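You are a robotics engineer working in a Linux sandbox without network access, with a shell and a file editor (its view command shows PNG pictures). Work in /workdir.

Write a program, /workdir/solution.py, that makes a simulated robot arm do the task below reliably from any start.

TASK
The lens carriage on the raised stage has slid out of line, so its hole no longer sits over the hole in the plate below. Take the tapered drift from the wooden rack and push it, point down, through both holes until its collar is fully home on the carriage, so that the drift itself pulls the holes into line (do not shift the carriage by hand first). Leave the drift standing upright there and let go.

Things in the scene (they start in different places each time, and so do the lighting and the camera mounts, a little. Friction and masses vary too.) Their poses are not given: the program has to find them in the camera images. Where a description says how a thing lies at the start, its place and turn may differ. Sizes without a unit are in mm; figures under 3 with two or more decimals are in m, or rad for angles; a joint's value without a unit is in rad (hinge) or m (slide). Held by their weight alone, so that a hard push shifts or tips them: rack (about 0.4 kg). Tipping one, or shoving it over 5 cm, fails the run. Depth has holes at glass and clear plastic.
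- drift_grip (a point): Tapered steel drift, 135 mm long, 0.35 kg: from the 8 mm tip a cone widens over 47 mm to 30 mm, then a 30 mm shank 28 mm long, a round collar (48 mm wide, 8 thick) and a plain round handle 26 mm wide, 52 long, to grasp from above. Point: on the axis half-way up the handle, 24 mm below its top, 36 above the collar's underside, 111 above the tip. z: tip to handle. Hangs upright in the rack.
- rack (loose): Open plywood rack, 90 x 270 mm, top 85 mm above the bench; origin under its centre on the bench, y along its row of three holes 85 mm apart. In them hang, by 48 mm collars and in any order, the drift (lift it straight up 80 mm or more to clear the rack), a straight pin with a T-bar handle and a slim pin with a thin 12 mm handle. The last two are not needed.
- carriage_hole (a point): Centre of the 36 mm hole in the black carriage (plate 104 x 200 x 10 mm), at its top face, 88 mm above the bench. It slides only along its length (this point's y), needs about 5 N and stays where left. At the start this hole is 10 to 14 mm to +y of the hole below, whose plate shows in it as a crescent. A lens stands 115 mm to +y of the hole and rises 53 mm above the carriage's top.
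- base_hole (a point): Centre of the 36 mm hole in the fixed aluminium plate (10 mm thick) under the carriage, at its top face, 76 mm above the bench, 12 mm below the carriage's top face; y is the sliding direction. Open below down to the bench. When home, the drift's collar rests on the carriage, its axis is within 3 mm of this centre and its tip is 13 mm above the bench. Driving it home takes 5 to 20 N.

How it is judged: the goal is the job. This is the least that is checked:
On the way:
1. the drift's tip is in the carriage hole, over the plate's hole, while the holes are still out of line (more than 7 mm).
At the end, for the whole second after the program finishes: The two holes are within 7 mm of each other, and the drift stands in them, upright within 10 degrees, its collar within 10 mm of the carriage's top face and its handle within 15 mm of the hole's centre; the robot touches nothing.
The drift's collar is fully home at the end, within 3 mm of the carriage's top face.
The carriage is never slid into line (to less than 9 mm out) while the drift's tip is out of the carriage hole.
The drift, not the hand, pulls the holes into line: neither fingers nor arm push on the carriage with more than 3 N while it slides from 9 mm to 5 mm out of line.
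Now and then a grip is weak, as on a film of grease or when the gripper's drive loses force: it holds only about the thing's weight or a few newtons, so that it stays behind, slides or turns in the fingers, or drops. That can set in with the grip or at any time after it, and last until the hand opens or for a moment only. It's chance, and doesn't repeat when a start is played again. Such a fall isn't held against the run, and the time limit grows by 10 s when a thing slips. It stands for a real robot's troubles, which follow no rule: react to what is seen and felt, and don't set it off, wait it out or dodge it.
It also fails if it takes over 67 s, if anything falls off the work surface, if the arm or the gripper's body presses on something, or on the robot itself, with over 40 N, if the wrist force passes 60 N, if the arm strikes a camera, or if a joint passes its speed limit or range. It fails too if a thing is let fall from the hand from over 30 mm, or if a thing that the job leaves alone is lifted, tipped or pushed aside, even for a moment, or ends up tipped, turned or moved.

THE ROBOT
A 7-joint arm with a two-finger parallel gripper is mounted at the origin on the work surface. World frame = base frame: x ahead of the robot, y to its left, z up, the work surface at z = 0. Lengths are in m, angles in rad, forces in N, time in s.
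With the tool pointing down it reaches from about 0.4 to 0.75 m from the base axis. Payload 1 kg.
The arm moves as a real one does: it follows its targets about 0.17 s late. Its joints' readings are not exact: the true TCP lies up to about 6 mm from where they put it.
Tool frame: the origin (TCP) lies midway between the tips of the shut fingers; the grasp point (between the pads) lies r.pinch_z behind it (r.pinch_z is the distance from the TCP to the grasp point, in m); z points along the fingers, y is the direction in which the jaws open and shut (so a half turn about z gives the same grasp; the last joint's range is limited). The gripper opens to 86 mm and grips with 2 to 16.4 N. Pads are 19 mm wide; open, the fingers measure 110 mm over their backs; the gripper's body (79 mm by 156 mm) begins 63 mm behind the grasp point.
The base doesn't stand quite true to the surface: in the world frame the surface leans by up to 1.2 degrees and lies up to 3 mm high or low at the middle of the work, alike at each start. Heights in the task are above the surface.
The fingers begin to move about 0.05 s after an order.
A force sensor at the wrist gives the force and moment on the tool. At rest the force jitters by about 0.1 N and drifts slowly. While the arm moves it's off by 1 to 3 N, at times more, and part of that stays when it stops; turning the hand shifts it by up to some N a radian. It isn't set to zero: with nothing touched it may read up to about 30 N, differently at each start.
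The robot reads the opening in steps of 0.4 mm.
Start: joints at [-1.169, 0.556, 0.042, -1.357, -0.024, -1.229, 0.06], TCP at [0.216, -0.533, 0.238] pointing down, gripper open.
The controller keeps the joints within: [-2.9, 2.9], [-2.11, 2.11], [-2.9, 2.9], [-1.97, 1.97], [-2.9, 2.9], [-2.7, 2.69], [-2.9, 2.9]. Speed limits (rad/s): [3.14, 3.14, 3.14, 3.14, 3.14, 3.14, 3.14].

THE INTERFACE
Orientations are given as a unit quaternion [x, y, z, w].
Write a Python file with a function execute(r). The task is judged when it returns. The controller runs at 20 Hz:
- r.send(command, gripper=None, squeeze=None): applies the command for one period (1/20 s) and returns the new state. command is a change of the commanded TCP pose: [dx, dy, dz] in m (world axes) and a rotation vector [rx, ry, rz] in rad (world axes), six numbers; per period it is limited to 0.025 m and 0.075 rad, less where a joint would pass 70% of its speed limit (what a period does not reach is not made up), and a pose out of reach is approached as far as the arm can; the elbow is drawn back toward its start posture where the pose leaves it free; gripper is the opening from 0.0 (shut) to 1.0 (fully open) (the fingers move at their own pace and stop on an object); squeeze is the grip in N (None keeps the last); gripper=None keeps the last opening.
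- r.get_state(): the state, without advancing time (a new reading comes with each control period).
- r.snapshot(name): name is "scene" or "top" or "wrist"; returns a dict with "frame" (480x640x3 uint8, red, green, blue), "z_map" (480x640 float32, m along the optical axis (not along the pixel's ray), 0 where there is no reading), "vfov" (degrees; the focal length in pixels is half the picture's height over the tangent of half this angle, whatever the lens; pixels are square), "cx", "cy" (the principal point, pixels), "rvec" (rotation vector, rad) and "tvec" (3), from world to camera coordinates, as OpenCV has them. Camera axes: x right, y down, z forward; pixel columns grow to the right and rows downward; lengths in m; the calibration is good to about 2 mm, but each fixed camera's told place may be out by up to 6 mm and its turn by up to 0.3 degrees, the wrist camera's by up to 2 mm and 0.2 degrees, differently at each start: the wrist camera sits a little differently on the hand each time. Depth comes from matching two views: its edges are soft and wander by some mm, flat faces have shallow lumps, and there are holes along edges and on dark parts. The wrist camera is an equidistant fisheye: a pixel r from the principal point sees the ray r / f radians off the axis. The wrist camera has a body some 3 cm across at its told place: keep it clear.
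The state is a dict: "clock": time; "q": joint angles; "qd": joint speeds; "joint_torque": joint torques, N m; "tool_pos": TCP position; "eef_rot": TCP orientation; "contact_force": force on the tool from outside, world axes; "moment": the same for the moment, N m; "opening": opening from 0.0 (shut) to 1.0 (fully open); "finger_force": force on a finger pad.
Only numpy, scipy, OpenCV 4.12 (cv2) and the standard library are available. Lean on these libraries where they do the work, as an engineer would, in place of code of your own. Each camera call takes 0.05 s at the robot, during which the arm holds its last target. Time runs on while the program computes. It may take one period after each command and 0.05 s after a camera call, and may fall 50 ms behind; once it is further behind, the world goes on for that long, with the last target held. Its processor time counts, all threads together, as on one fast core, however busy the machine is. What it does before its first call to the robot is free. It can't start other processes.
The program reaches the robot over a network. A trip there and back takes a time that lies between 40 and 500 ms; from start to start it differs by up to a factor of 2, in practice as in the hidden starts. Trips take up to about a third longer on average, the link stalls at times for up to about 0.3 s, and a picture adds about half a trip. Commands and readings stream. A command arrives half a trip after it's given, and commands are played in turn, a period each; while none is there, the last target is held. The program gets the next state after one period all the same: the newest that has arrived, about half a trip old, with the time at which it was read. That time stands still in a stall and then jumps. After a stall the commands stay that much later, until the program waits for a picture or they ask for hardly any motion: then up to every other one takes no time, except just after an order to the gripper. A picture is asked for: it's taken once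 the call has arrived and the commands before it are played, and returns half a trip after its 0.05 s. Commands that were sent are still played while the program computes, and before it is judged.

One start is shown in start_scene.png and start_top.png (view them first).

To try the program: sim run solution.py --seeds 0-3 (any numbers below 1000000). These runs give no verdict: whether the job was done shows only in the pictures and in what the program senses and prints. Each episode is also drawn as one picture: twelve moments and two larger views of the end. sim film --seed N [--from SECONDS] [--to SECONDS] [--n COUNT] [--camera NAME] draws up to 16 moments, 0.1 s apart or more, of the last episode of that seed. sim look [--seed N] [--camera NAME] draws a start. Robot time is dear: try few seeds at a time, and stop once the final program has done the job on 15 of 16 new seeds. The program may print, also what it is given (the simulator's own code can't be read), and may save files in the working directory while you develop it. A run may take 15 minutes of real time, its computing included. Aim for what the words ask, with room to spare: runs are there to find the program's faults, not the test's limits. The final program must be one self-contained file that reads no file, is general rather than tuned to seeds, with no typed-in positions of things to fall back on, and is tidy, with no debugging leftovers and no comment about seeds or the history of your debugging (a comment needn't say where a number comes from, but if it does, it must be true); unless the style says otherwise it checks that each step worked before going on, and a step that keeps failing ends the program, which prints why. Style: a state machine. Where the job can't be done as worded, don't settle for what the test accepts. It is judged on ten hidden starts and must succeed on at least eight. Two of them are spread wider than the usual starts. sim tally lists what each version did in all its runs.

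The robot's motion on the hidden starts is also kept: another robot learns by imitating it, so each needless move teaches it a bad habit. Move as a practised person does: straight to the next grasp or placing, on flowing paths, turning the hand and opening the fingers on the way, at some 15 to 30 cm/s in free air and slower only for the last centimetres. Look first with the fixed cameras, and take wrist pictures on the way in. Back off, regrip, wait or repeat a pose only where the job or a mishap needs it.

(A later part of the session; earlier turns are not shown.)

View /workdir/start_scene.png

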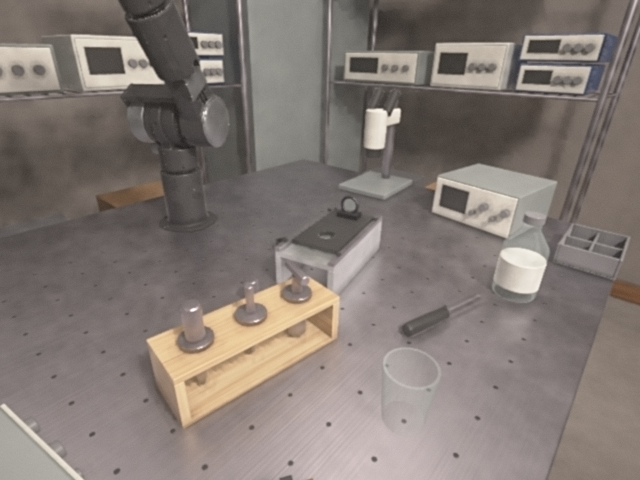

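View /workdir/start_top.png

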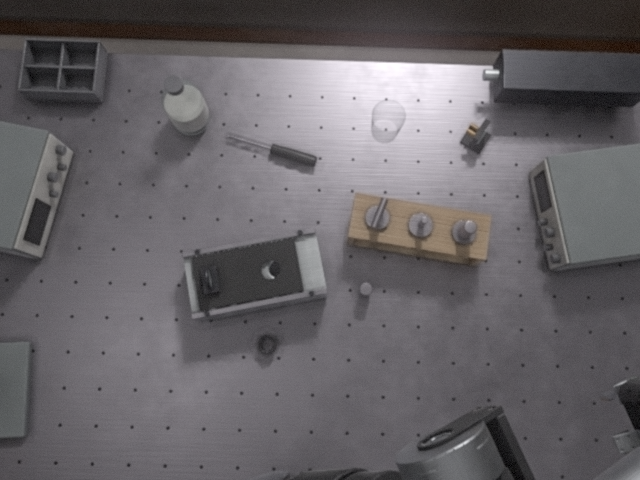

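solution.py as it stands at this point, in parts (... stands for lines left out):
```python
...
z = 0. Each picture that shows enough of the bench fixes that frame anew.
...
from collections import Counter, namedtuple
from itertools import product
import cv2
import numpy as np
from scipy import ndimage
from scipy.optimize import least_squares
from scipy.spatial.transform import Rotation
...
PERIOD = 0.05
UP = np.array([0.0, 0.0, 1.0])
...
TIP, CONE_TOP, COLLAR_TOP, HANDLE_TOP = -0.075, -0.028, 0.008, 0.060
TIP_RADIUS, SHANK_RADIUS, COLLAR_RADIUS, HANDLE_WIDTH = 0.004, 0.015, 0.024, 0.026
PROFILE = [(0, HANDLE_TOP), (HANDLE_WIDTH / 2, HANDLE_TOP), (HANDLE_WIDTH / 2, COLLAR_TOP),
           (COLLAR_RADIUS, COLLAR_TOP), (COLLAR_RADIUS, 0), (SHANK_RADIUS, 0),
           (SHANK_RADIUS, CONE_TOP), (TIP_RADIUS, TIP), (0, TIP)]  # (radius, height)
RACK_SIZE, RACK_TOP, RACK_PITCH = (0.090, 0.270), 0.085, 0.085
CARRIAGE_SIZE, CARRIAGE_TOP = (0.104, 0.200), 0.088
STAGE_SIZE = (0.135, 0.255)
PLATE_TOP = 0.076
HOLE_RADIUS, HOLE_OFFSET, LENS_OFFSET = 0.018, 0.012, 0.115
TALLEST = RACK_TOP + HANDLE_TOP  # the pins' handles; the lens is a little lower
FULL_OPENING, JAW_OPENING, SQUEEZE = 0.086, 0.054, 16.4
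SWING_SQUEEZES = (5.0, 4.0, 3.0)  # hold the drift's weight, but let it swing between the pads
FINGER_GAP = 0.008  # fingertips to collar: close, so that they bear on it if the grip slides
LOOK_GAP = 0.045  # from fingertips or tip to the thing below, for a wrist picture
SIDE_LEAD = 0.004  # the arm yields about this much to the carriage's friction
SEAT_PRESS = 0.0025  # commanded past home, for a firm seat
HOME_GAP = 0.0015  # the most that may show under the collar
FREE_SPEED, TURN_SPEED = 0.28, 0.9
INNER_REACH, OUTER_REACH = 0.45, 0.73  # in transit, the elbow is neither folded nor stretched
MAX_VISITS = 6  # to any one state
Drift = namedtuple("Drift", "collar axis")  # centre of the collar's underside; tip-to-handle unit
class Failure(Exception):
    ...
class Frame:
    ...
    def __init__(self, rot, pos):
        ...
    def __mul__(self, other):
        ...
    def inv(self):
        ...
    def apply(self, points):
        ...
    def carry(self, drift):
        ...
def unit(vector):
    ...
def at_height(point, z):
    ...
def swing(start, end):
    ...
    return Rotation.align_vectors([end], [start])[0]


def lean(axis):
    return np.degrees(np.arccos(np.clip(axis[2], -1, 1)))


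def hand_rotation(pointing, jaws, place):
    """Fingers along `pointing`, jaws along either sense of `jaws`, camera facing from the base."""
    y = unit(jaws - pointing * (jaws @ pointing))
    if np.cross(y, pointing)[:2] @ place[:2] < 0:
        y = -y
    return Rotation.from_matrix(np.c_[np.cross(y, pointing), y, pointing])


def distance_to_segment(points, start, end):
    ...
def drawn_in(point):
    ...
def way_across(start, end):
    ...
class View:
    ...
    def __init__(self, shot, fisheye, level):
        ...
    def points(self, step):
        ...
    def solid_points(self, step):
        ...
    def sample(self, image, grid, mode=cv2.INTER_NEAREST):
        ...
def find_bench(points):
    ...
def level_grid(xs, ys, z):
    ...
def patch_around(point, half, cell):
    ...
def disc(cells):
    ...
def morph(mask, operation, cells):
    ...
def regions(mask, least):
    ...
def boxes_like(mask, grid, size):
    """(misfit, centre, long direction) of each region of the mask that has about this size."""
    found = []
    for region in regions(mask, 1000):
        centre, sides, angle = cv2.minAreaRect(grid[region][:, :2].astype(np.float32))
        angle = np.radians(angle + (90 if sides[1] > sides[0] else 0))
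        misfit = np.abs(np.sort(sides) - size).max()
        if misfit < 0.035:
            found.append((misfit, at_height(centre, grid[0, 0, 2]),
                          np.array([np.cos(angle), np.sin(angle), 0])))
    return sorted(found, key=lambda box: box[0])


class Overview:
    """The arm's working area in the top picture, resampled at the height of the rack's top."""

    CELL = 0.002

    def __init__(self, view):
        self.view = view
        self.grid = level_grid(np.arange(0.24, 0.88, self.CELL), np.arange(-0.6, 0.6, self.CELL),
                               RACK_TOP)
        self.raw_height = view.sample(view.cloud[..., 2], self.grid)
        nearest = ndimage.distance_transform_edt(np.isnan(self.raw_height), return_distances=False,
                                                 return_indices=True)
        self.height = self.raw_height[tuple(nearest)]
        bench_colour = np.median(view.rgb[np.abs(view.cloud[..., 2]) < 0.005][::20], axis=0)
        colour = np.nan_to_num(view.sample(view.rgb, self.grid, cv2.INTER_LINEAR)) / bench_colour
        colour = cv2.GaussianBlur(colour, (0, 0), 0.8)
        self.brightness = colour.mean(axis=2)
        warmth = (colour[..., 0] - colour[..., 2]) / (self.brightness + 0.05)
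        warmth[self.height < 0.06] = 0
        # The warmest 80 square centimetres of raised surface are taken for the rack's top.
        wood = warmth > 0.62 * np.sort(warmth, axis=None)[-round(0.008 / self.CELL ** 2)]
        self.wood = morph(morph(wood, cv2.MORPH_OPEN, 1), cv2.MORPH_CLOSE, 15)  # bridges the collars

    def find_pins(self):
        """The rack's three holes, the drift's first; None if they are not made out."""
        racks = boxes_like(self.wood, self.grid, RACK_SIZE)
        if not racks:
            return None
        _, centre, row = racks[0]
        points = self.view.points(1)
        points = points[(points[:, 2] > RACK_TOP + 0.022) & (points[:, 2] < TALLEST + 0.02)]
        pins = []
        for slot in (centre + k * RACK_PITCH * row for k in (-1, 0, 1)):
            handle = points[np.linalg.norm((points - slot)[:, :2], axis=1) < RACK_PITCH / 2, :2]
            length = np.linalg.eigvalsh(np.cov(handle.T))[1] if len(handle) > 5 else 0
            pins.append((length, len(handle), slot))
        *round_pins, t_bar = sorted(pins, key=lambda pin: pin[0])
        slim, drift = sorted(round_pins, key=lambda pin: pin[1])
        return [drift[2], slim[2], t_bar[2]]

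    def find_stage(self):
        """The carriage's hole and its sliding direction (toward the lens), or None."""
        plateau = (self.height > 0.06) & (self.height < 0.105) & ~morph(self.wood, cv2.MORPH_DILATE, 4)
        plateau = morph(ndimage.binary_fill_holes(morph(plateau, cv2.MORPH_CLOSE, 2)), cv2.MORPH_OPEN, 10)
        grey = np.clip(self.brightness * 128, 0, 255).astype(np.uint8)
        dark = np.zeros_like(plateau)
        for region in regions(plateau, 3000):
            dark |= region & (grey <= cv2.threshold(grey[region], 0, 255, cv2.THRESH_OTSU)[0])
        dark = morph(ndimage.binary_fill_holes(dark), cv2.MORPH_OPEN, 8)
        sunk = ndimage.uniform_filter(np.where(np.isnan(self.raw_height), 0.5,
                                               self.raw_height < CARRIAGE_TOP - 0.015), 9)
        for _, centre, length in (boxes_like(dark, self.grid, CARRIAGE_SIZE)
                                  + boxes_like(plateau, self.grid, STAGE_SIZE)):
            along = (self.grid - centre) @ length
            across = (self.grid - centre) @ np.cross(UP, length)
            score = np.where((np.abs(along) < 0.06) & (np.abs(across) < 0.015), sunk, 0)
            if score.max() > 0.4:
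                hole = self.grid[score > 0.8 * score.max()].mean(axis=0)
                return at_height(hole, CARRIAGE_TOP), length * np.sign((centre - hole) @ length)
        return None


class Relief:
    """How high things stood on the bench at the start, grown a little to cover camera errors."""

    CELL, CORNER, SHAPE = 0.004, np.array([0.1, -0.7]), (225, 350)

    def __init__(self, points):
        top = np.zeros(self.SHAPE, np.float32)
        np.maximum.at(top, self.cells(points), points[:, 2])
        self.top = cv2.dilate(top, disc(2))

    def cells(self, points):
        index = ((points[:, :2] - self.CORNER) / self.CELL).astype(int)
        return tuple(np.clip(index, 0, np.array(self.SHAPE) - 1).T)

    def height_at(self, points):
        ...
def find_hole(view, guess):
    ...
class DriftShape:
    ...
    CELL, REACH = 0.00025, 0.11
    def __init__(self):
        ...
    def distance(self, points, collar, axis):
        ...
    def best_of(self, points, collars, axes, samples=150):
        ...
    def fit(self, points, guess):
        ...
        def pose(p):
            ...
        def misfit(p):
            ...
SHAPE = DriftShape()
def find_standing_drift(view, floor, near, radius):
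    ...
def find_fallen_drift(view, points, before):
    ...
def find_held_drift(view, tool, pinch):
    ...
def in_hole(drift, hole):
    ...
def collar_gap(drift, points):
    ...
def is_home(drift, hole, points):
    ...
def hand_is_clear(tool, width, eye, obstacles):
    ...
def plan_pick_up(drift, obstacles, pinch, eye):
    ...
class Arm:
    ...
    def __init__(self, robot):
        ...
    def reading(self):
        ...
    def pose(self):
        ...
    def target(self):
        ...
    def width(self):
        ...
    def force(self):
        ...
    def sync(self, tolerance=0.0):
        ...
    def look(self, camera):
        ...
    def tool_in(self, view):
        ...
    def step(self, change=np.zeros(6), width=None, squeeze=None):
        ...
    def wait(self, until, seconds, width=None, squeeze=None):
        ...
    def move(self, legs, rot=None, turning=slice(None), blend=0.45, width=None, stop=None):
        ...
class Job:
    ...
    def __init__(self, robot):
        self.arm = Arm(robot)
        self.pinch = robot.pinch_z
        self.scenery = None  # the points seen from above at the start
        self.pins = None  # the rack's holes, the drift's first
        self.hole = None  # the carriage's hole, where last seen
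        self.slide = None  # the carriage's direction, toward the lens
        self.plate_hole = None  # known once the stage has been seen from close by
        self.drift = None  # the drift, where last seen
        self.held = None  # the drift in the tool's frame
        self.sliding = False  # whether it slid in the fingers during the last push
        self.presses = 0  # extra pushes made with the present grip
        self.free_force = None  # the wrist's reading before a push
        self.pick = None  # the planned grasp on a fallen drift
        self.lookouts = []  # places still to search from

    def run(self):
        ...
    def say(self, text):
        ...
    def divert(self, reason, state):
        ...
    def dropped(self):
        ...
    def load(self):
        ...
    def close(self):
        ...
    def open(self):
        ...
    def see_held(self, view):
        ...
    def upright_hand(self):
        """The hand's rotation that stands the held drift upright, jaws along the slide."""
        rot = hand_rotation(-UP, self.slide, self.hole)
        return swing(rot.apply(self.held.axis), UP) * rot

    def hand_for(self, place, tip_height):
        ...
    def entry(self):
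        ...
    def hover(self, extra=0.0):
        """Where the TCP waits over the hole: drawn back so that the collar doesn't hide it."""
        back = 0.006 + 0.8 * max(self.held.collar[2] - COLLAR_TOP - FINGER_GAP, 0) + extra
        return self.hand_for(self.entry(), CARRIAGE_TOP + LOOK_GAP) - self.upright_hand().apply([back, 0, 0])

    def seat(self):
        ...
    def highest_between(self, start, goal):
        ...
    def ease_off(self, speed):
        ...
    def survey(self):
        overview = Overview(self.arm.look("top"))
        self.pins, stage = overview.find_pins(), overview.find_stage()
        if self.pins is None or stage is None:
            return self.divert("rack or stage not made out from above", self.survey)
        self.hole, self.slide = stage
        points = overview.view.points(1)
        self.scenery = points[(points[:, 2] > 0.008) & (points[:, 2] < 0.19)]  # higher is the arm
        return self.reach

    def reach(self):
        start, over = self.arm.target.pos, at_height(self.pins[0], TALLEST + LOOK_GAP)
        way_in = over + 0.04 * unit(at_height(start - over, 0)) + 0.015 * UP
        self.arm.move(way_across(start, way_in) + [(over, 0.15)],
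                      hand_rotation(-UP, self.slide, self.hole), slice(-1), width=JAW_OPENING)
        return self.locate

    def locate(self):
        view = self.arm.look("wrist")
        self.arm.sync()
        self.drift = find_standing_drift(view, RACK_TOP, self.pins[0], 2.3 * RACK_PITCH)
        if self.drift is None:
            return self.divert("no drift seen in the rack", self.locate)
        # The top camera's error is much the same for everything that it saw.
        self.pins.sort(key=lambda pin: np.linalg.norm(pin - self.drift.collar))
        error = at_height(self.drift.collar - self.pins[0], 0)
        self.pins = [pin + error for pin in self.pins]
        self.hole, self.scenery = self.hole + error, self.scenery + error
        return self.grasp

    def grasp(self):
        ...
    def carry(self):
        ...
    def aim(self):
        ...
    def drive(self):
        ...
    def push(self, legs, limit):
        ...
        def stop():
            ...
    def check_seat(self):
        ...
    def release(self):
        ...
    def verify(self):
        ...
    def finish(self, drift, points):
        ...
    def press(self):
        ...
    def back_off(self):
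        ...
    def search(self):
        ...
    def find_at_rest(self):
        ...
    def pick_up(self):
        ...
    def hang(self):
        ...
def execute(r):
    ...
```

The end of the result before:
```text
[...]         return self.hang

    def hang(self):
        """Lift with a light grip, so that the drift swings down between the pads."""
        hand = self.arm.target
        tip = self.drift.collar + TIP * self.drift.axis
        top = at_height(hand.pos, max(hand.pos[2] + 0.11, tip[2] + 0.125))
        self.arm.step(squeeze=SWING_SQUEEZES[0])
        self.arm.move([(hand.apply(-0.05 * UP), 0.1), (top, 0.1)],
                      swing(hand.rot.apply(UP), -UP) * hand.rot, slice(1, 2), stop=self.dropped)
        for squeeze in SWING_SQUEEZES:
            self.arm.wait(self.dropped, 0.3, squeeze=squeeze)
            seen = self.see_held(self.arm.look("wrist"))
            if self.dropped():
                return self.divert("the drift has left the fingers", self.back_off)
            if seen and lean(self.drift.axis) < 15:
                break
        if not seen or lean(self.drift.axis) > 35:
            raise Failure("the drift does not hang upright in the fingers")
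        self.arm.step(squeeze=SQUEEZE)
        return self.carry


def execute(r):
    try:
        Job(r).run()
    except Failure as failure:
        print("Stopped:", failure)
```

```bash
cd /workdir; python3 - <<'E'
s=open('solution.py').read()
def rep(a,b,n=1):
    global s
    assert s.count(a)==n,(a,s.count(a))
    s=s.replace(a,b)
rep('''def hand_rotation(pointing, jaws, place):
    """Fingers along `pointing`, jaws along either sense of `jaws`, camera facing from the base."""''','''def hand_rotation(pointing, jaws, outward):
    """Fingers along `pointing`, jaws along either sense of `jaws`, camera on the `outward` side."""''')
rep("@ place[:2] < 0","@ outward[:2] < 0")
rep("self.slide, self.hole)","self.slide, self.outward)",3)
rep("        self.hole, self.slide = stage\n","        self.hole, self.slide = stage\n        self.outward = unit(self.hole) + unit(self.pins[0])\n")
rep("        self.plate_hole = None ","        self.outward = None  # from the base toward the work\n        self.plate_hole = None ")
rep('''            return self.divert("no drift seen in the rack", self.locate)''','''            self.pins.append(self.pins.pop(0))
            return self.divert("no drift seen from here; trying the rack's next hole", self.reach)''')
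rep("CELL, CORNER, SHAPE =","CELL, CORNER, SIZE =");rep("self.SHAPE","self.SIZE",2)
rep('''        """Where the TCP waits over''','''        """Where the TCP pauses over''')
open('solution.py','w').write(s)
E
md5sum solution.py; sim run solution.py --seeds 200-207 | grep -Ev ' s  (survey|reach|locate|grasp|carry|aim|drive|check_seat|release|verify)$|printed'
```

```text
6d0d96c59cb6d68b8e1d8f198a217ed8  solution.py
seed 200: ran (14.4 s, 0.09 s of it while the program computed)
  peaks (forces smoothed over 0.04 s; joint_speed as a share of its limit): {'wrist_N': 6.6, 'joint_speed': 0.22}
     13.0 s  done: collar -0.3 mm from the carriage, drift leaning 0.7 degrees
seed 201: ran (12.92 s, 0.14 s of it while the program computed)
  peaks (forces smoothed over 0.04 s; joint_speed as a share of its limit): {'wrist_N': 9.0, 'joint_speed': 0.14}
     11.6 s  done: collar -0.4 mm from the carriage, drift leaning 0.7 degrees
seed 202: ran (13.47 s, 0.12 s of it while the program computed)
  peaks (forces smoothed over 0.04 s; joint_speed as a share of its limit): {'wrist_N': 23.95, 'joint_speed': 0.25}
     12.1 s  done: collar -0.4 mm from the carriage, drift leaning 0.8 degrees
seed 203: ran (13.02 s, 0.07 s of it while the program computed)
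  peaks (forces smoothed over 0.04 s; joint_speed as a share of its limit): {'wrist_N': 7.72, 'joint_speed': 0.18}
     11.7 s  done: collar -0.3 mm from the carriage, drift leaning 0.2 degrees
seed 204: ran (13.17 s, 0.09 s of it while the program computed)
  peaks (forces smoothed over 0.04 s; joint_speed as a share of its limit): {'wrist_N': 7.09, 'joint_speed': 0.19}
     11.8 s  done: collar -0.3 mm from the carriage, drift leaning 0.8 degrees
seed 205: ran (13.02 s, 0.09 s of it while the program computed)
  peaks (forces smoothed over 0.04 s; joint_speed as a share of its limit): {'wrist_N': 8.6, 'joint_speed': 0.14}
     11.6 s  done: collar -0.4 mm from the carriage, drift leaning 0.4 degrees
seed 206: ran (13.65 s, 0.05 s of it while the program computed)
  peaks (forces smoothed over 0.04 s; joint_speed as a share of its limit): {'wrist_N': 9.16, 'joint_speed': 0.16}
     12.3 s  done: collar -0.2 mm from the carriage, drift leaning 0.4 degrees
seed 207: ran (13.17 s, 0.17 s of it while the program computed)
  peaks (forces smoothed over 0.04 s; joint_speed as a share of its limit): {'wrist_N': 19.77, 'joint_speed': 0.19}
     11.8 s  done: collar -0.3 mm from the carriage, drift leaning 0.4 degrees
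seed 200 drawn, picture: /workdir/pics/film_62_200.png
seed 201 drawn, picture: /workdir/pics/film_62_201.png
seed 202 drawn, picture: /workdir/pics/film_62_202.png
seed 203 drawn, picture: /workdir/pics/film_62_203.png
seed 204 drawn, picture: /workdir/pics/film_62_204.png
seed 205 drawn, picture: /workdir/pics/film_62_205.png
seed 206 drawn, picture: /workdir/pics/film_62_206.png
seed 207 drawn, picture: /workdir/pics/film_62_207.png
8 run
```

```bash
cd /workdir; sim run solution.py --seeds 208-215 | grep -Ev ' s  (survey|reach|locate|grasp|carry|aim|drive|check_seat|release|verify)$|printed'; sim tally | tail -30; python3 - <<'E'
import cv2,glob,numpy as np
ims=[cv2.resize(cv2.imread(glob.glob('pics/film_*_%d.png'%s)[0])[675:],(640,240)) for s in range(200,216)]
ims+= [ims[0]*0]*2
cv2.imwrite('a.png',np.vstack([np.hstack(ims[i:i+3]) for i in range(0,18,3)]))
E
```

View /workdir/a.png

```text
seed 208: ran (13.7 s, 0.05 s of it while the program computed)
  peaks (forces smoothed over 0.04 s; joint_speed as a share of its limit): {'wrist_N': 6.75, 'joint_speed': 0.14}
     12.3 s  done: collar -0.6 mm from the carriage, drift leaning 0.5 degrees
seed 209: ran (14.65 s, 0.06 s of it while the program computed)
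  peaks (forces smoothed over 0.04 s; joint_speed as a share of its limit): {'wrist_N': 14.15, 'joint_speed': 0.19}
     13.3 s  done: collar -0.5 mm from the carriage, drift leaning 0.4 degrees
seed 210: ran (17.34 s, 0.05 s of it while the program computed)
  peaks (forces smoothed over 0.04 s; joint_speed as a share of its limit): {'wrist_N': 14.06, 'joint_speed': 0.18}
      6.0 s    the drift has left the fingers
      6.0 s  back_off
      6.7 s  search
     16.0 s  done: collar -0.5 mm from the carriage, drift leaning 0.9 degrees
seed 211: ran (16.39 s, 0.15 s of it while the program computed)
  peaks (forces smoothed over 0.04 s; joint_speed as a share of its limit): {'wrist_N': 9.49, 'joint_speed': 0.18}
      5.2 s    the drift has left the fingers
      5.2 s  back_off
      5.9 s  search
     15.0 s  done: collar -0.4 mm from the carriage, drift leaning 0.4 degrees
seed 212: ran (14.11 s, 0.17 s of it while the program computed)
  peaks (forces smoothed over 0.04 s; joint_speed as a share of its limit): {'wrist_N': 19.61, 'joint_speed': 0.21}
     12.7 s  done: collar -0.4 mm from the carriage, drift leaning 0.8 degrees
seed 213: ran (14.42 s, 0.1 s of it while the program computed)
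  peaks (forces smoothed over 0.04 s; joint_speed as a share of its limit): {'wrist_N': 19.03, 'joint_speed': 0.19}
     13.1 s  done: collar -0.3 mm from the carriage, drift leaning 0.2 degrees
seed 214: ran (12.78 s, 0.08 s of it while the program computed)
  peaks (forces smoothed over 0.04 s; joint_speed as a share of its limit): {'wrist_N': 8.2, 'joint_speed': 0.18}
     11.4 s  done: collar -0.4 mm from the carriage, drift leaning 0.7 degrees
seed 215: ran (12.77 s, 0.07 s of it while the program computed)
  peaks (forces smoothed over 0.04 s; joint_speed as a share of its limit): {'wrist_N': 12.23, 'joint_speed': 0.17}
     11.4 s  done: collar -0.4 mm from the carriage, drift leaning 0.4 degrees
seed 208 drawn, picture: /workdir/pics/film_70_208.png
seed 209 drawn, picture: /workdir/pics/film_70_209.png
seed 210 drawn, picture: /workdir/pics/film_70_210.png
seed 211 drawn, picture: /workdir/pics/film_70_211.png
seed 212 drawn, picture: /workdir/pics/film_70_212.png
seed 213 drawn, picture: /workdir/pics/film_70_213.png
seed 214 drawn, picture: /workdir/pics/film_70_214.png
seed 215 drawn, picture: /workdir/pics/film_70_215.png
8 run
versions 1-10: 29 runs
version 11, dev_early.py: 2 runs, on seeds 16-17; peak wrist force 12 N, highest fall 144 mm, largest shift of a thing to be left alone 4 mm
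version 12, dev_slide.py: 1 runs, on seeds 18; peak wrist force 19 N, highest fall 0 mm, largest shift of a thing to be left alone 0 mm
version 13, dev_loose.py: 1 runs, on seeds 19; peak wrist force 60 N, highest fall 3 mm, largest shift of a thing to be left alone 0 mm
version 14, dev_loose.py: 2 runs, on seeds 19-20; peak wrist force 39 N, highest fall 8 mm, largest shift of a thing to be left alone 0 mm
version 15, dev_slide.py: 2 runs, on seeds 15-16; peak wrist force 10 N, highest fall 10 mm, largest shift of a thing to be left alone 3 mm
version 16, dev_wedge.py: 2 runs, on seeds 21-22; peak wrist force 30 N, highest fall 2 mm, largest shift of a thing to be left alone 2 mm
version 17, dev.py: 8 runs, on seeds 100-107; peak wrist force 19 N, highest fall 0 mm, largest shift of a thing to be left alone 4 mm
version 18, dev_pw.py: 2 runs, on seeds 23-24; peak wrist force 7 N, highest fall 9 mm, largest shift of a thing to be left alone 4 mm
version 19, dev_pm.py: 1 runs, on seeds 25; peak wrist force 27 N, highest fall 0 mm, largest shift of a thing to be left alone 0 mm
version 20, dev_onstage.py: 3 runs, on seeds 26-28; peak wrist force 11 N, highest fall 284 mm, largest shift of a thing to be left alone 4 mm
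version 21, dev_pw.py: 1 runs, on seeds 29; peak wrist force 13 N, highest fall 1 mm, largest shift of a thing to be left alone 0 mm
version 22, solution.py as it stands: 16 runs, on seeds 200-215; peak wrist force 24 N, highest fall 0 mm, largest shift of a thing to be left alone 8 mm
```

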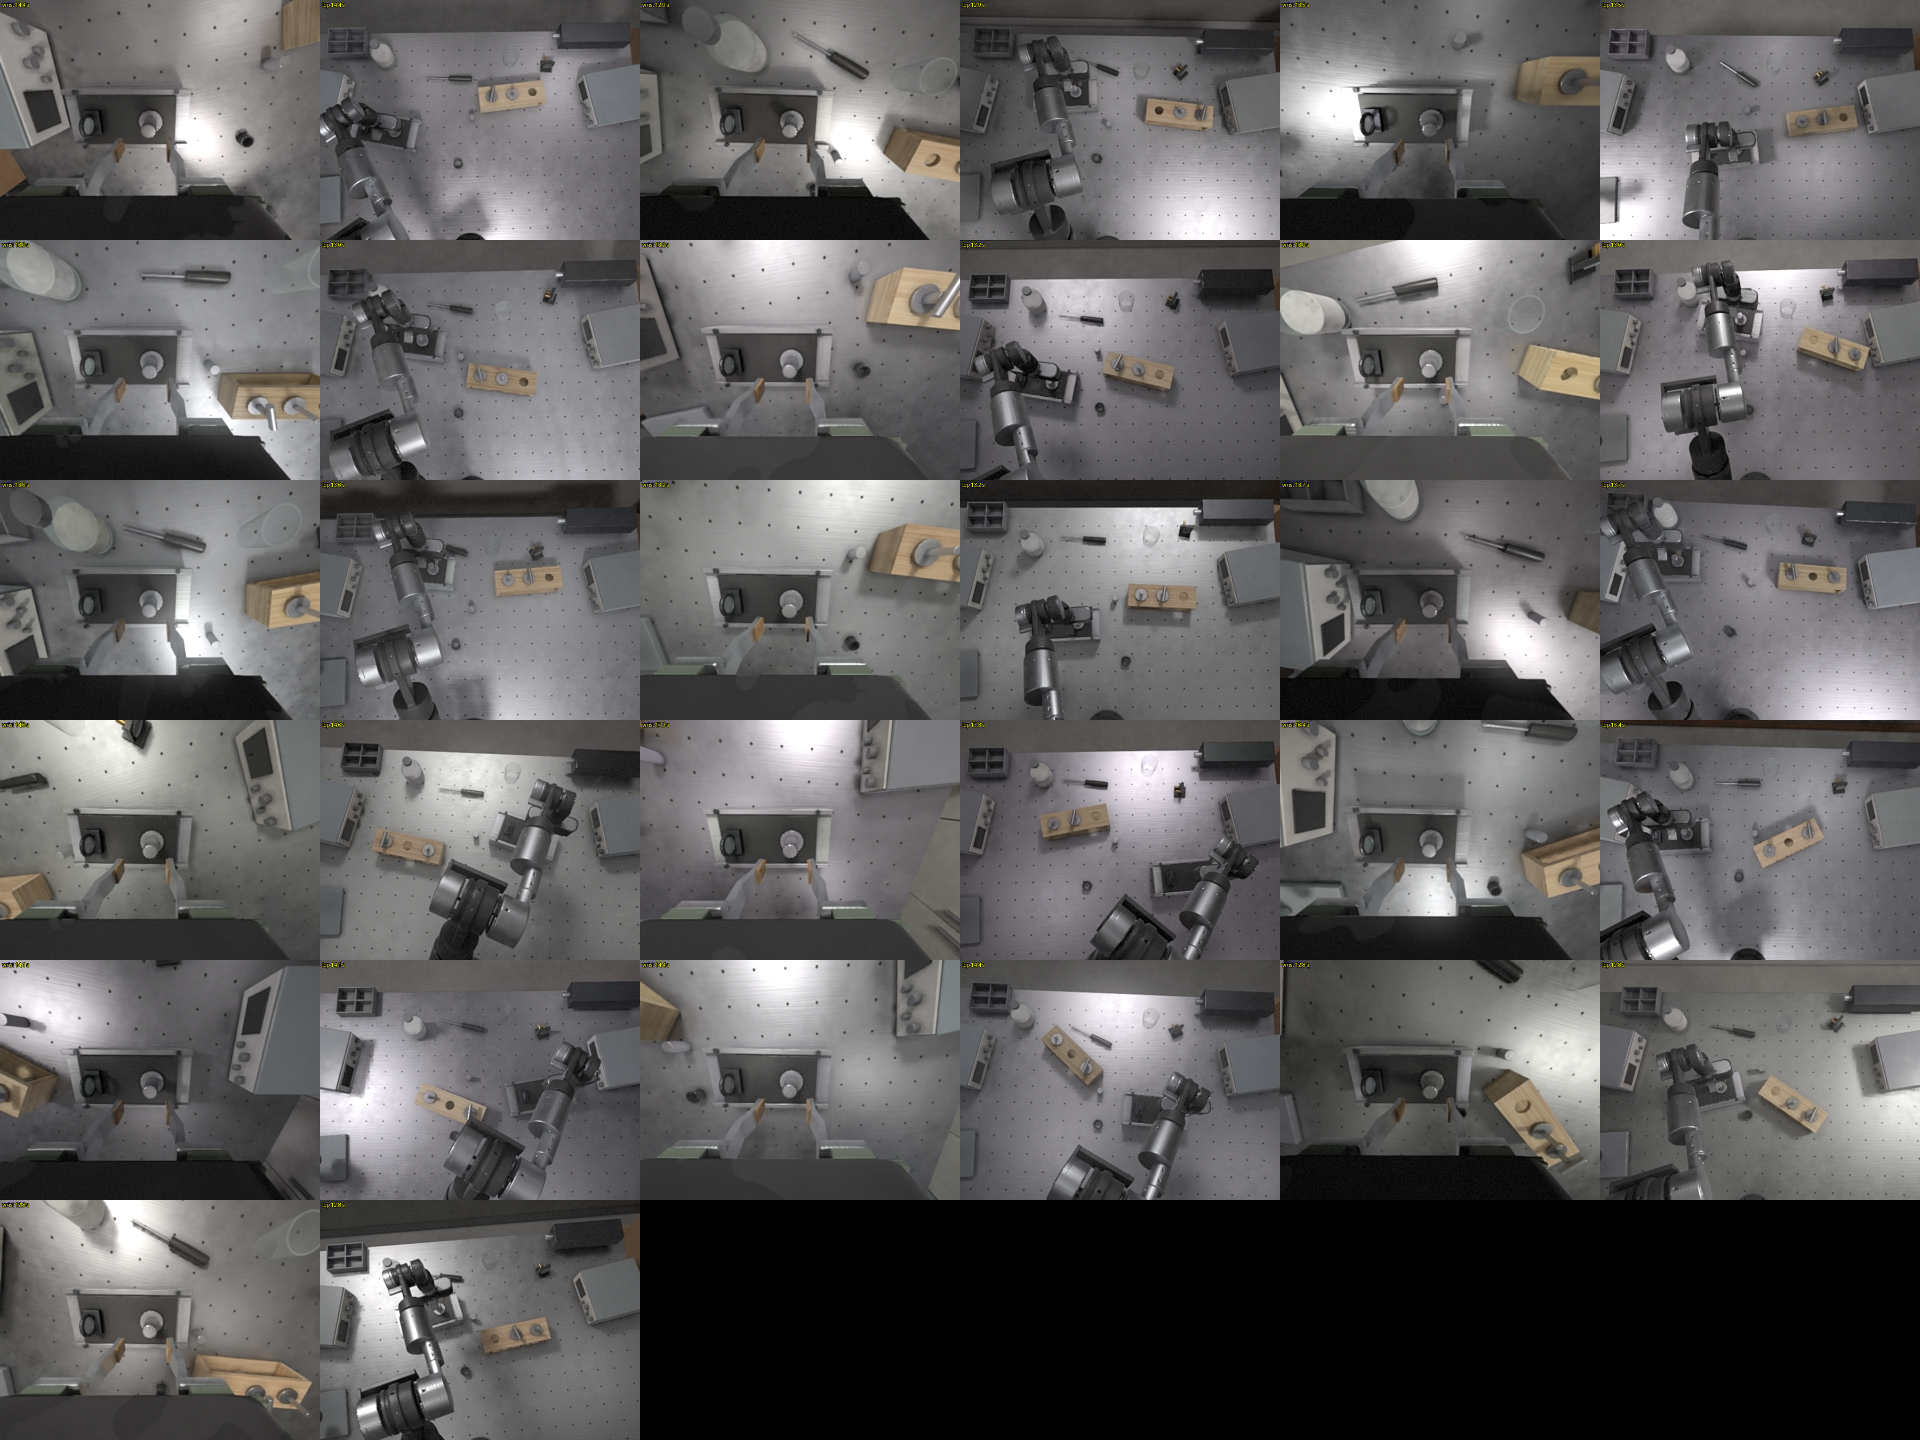

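```bash
cd /workdir; for s in $(seq 200 215); do sim look --seed $s --camera top; done | tee looks.txt | tail -2; python3 - <<'E'
import cv2,glob,re,numpy as np
L=re.findall(r'/workdir\S+png',open('looks.txt').read());o=[]
for s,l in zip(range(200,216),L):
    a=cv2.imread(l);b=cv2.imread(glob.glob('pics/film_*_%d.png'%s)[0])[675:,600:]
    a=cv2.resize(a,b.shape[1::-1],interpolation=cv2.INTER_AREA)
    g=lambda x:cv2.cvtColor(x,cv2.COLOR_BGR2GRAY).astype(np.float32)
    A,B=g(a),g(b);A*=np.median(B)/np.median(A)
    im=np.clip(np.dstack([B,B,A])*1.3,0,255).astype(np.uint8)[50:350];cv2.putText(im,str(s),(5,20),0,.7,(0,255,255),2);o.append(im)
o+=[o[0]*0]*2
cv2.imwrite('a.png',np.vstack([np.hstack(o[i:i+3]) for i in range(0,18,3)]))
E
```

View /workdir/a.png

```text
picture: /workdir/pics/look_15.png
picture: /workdir/pics/look_16.png
```

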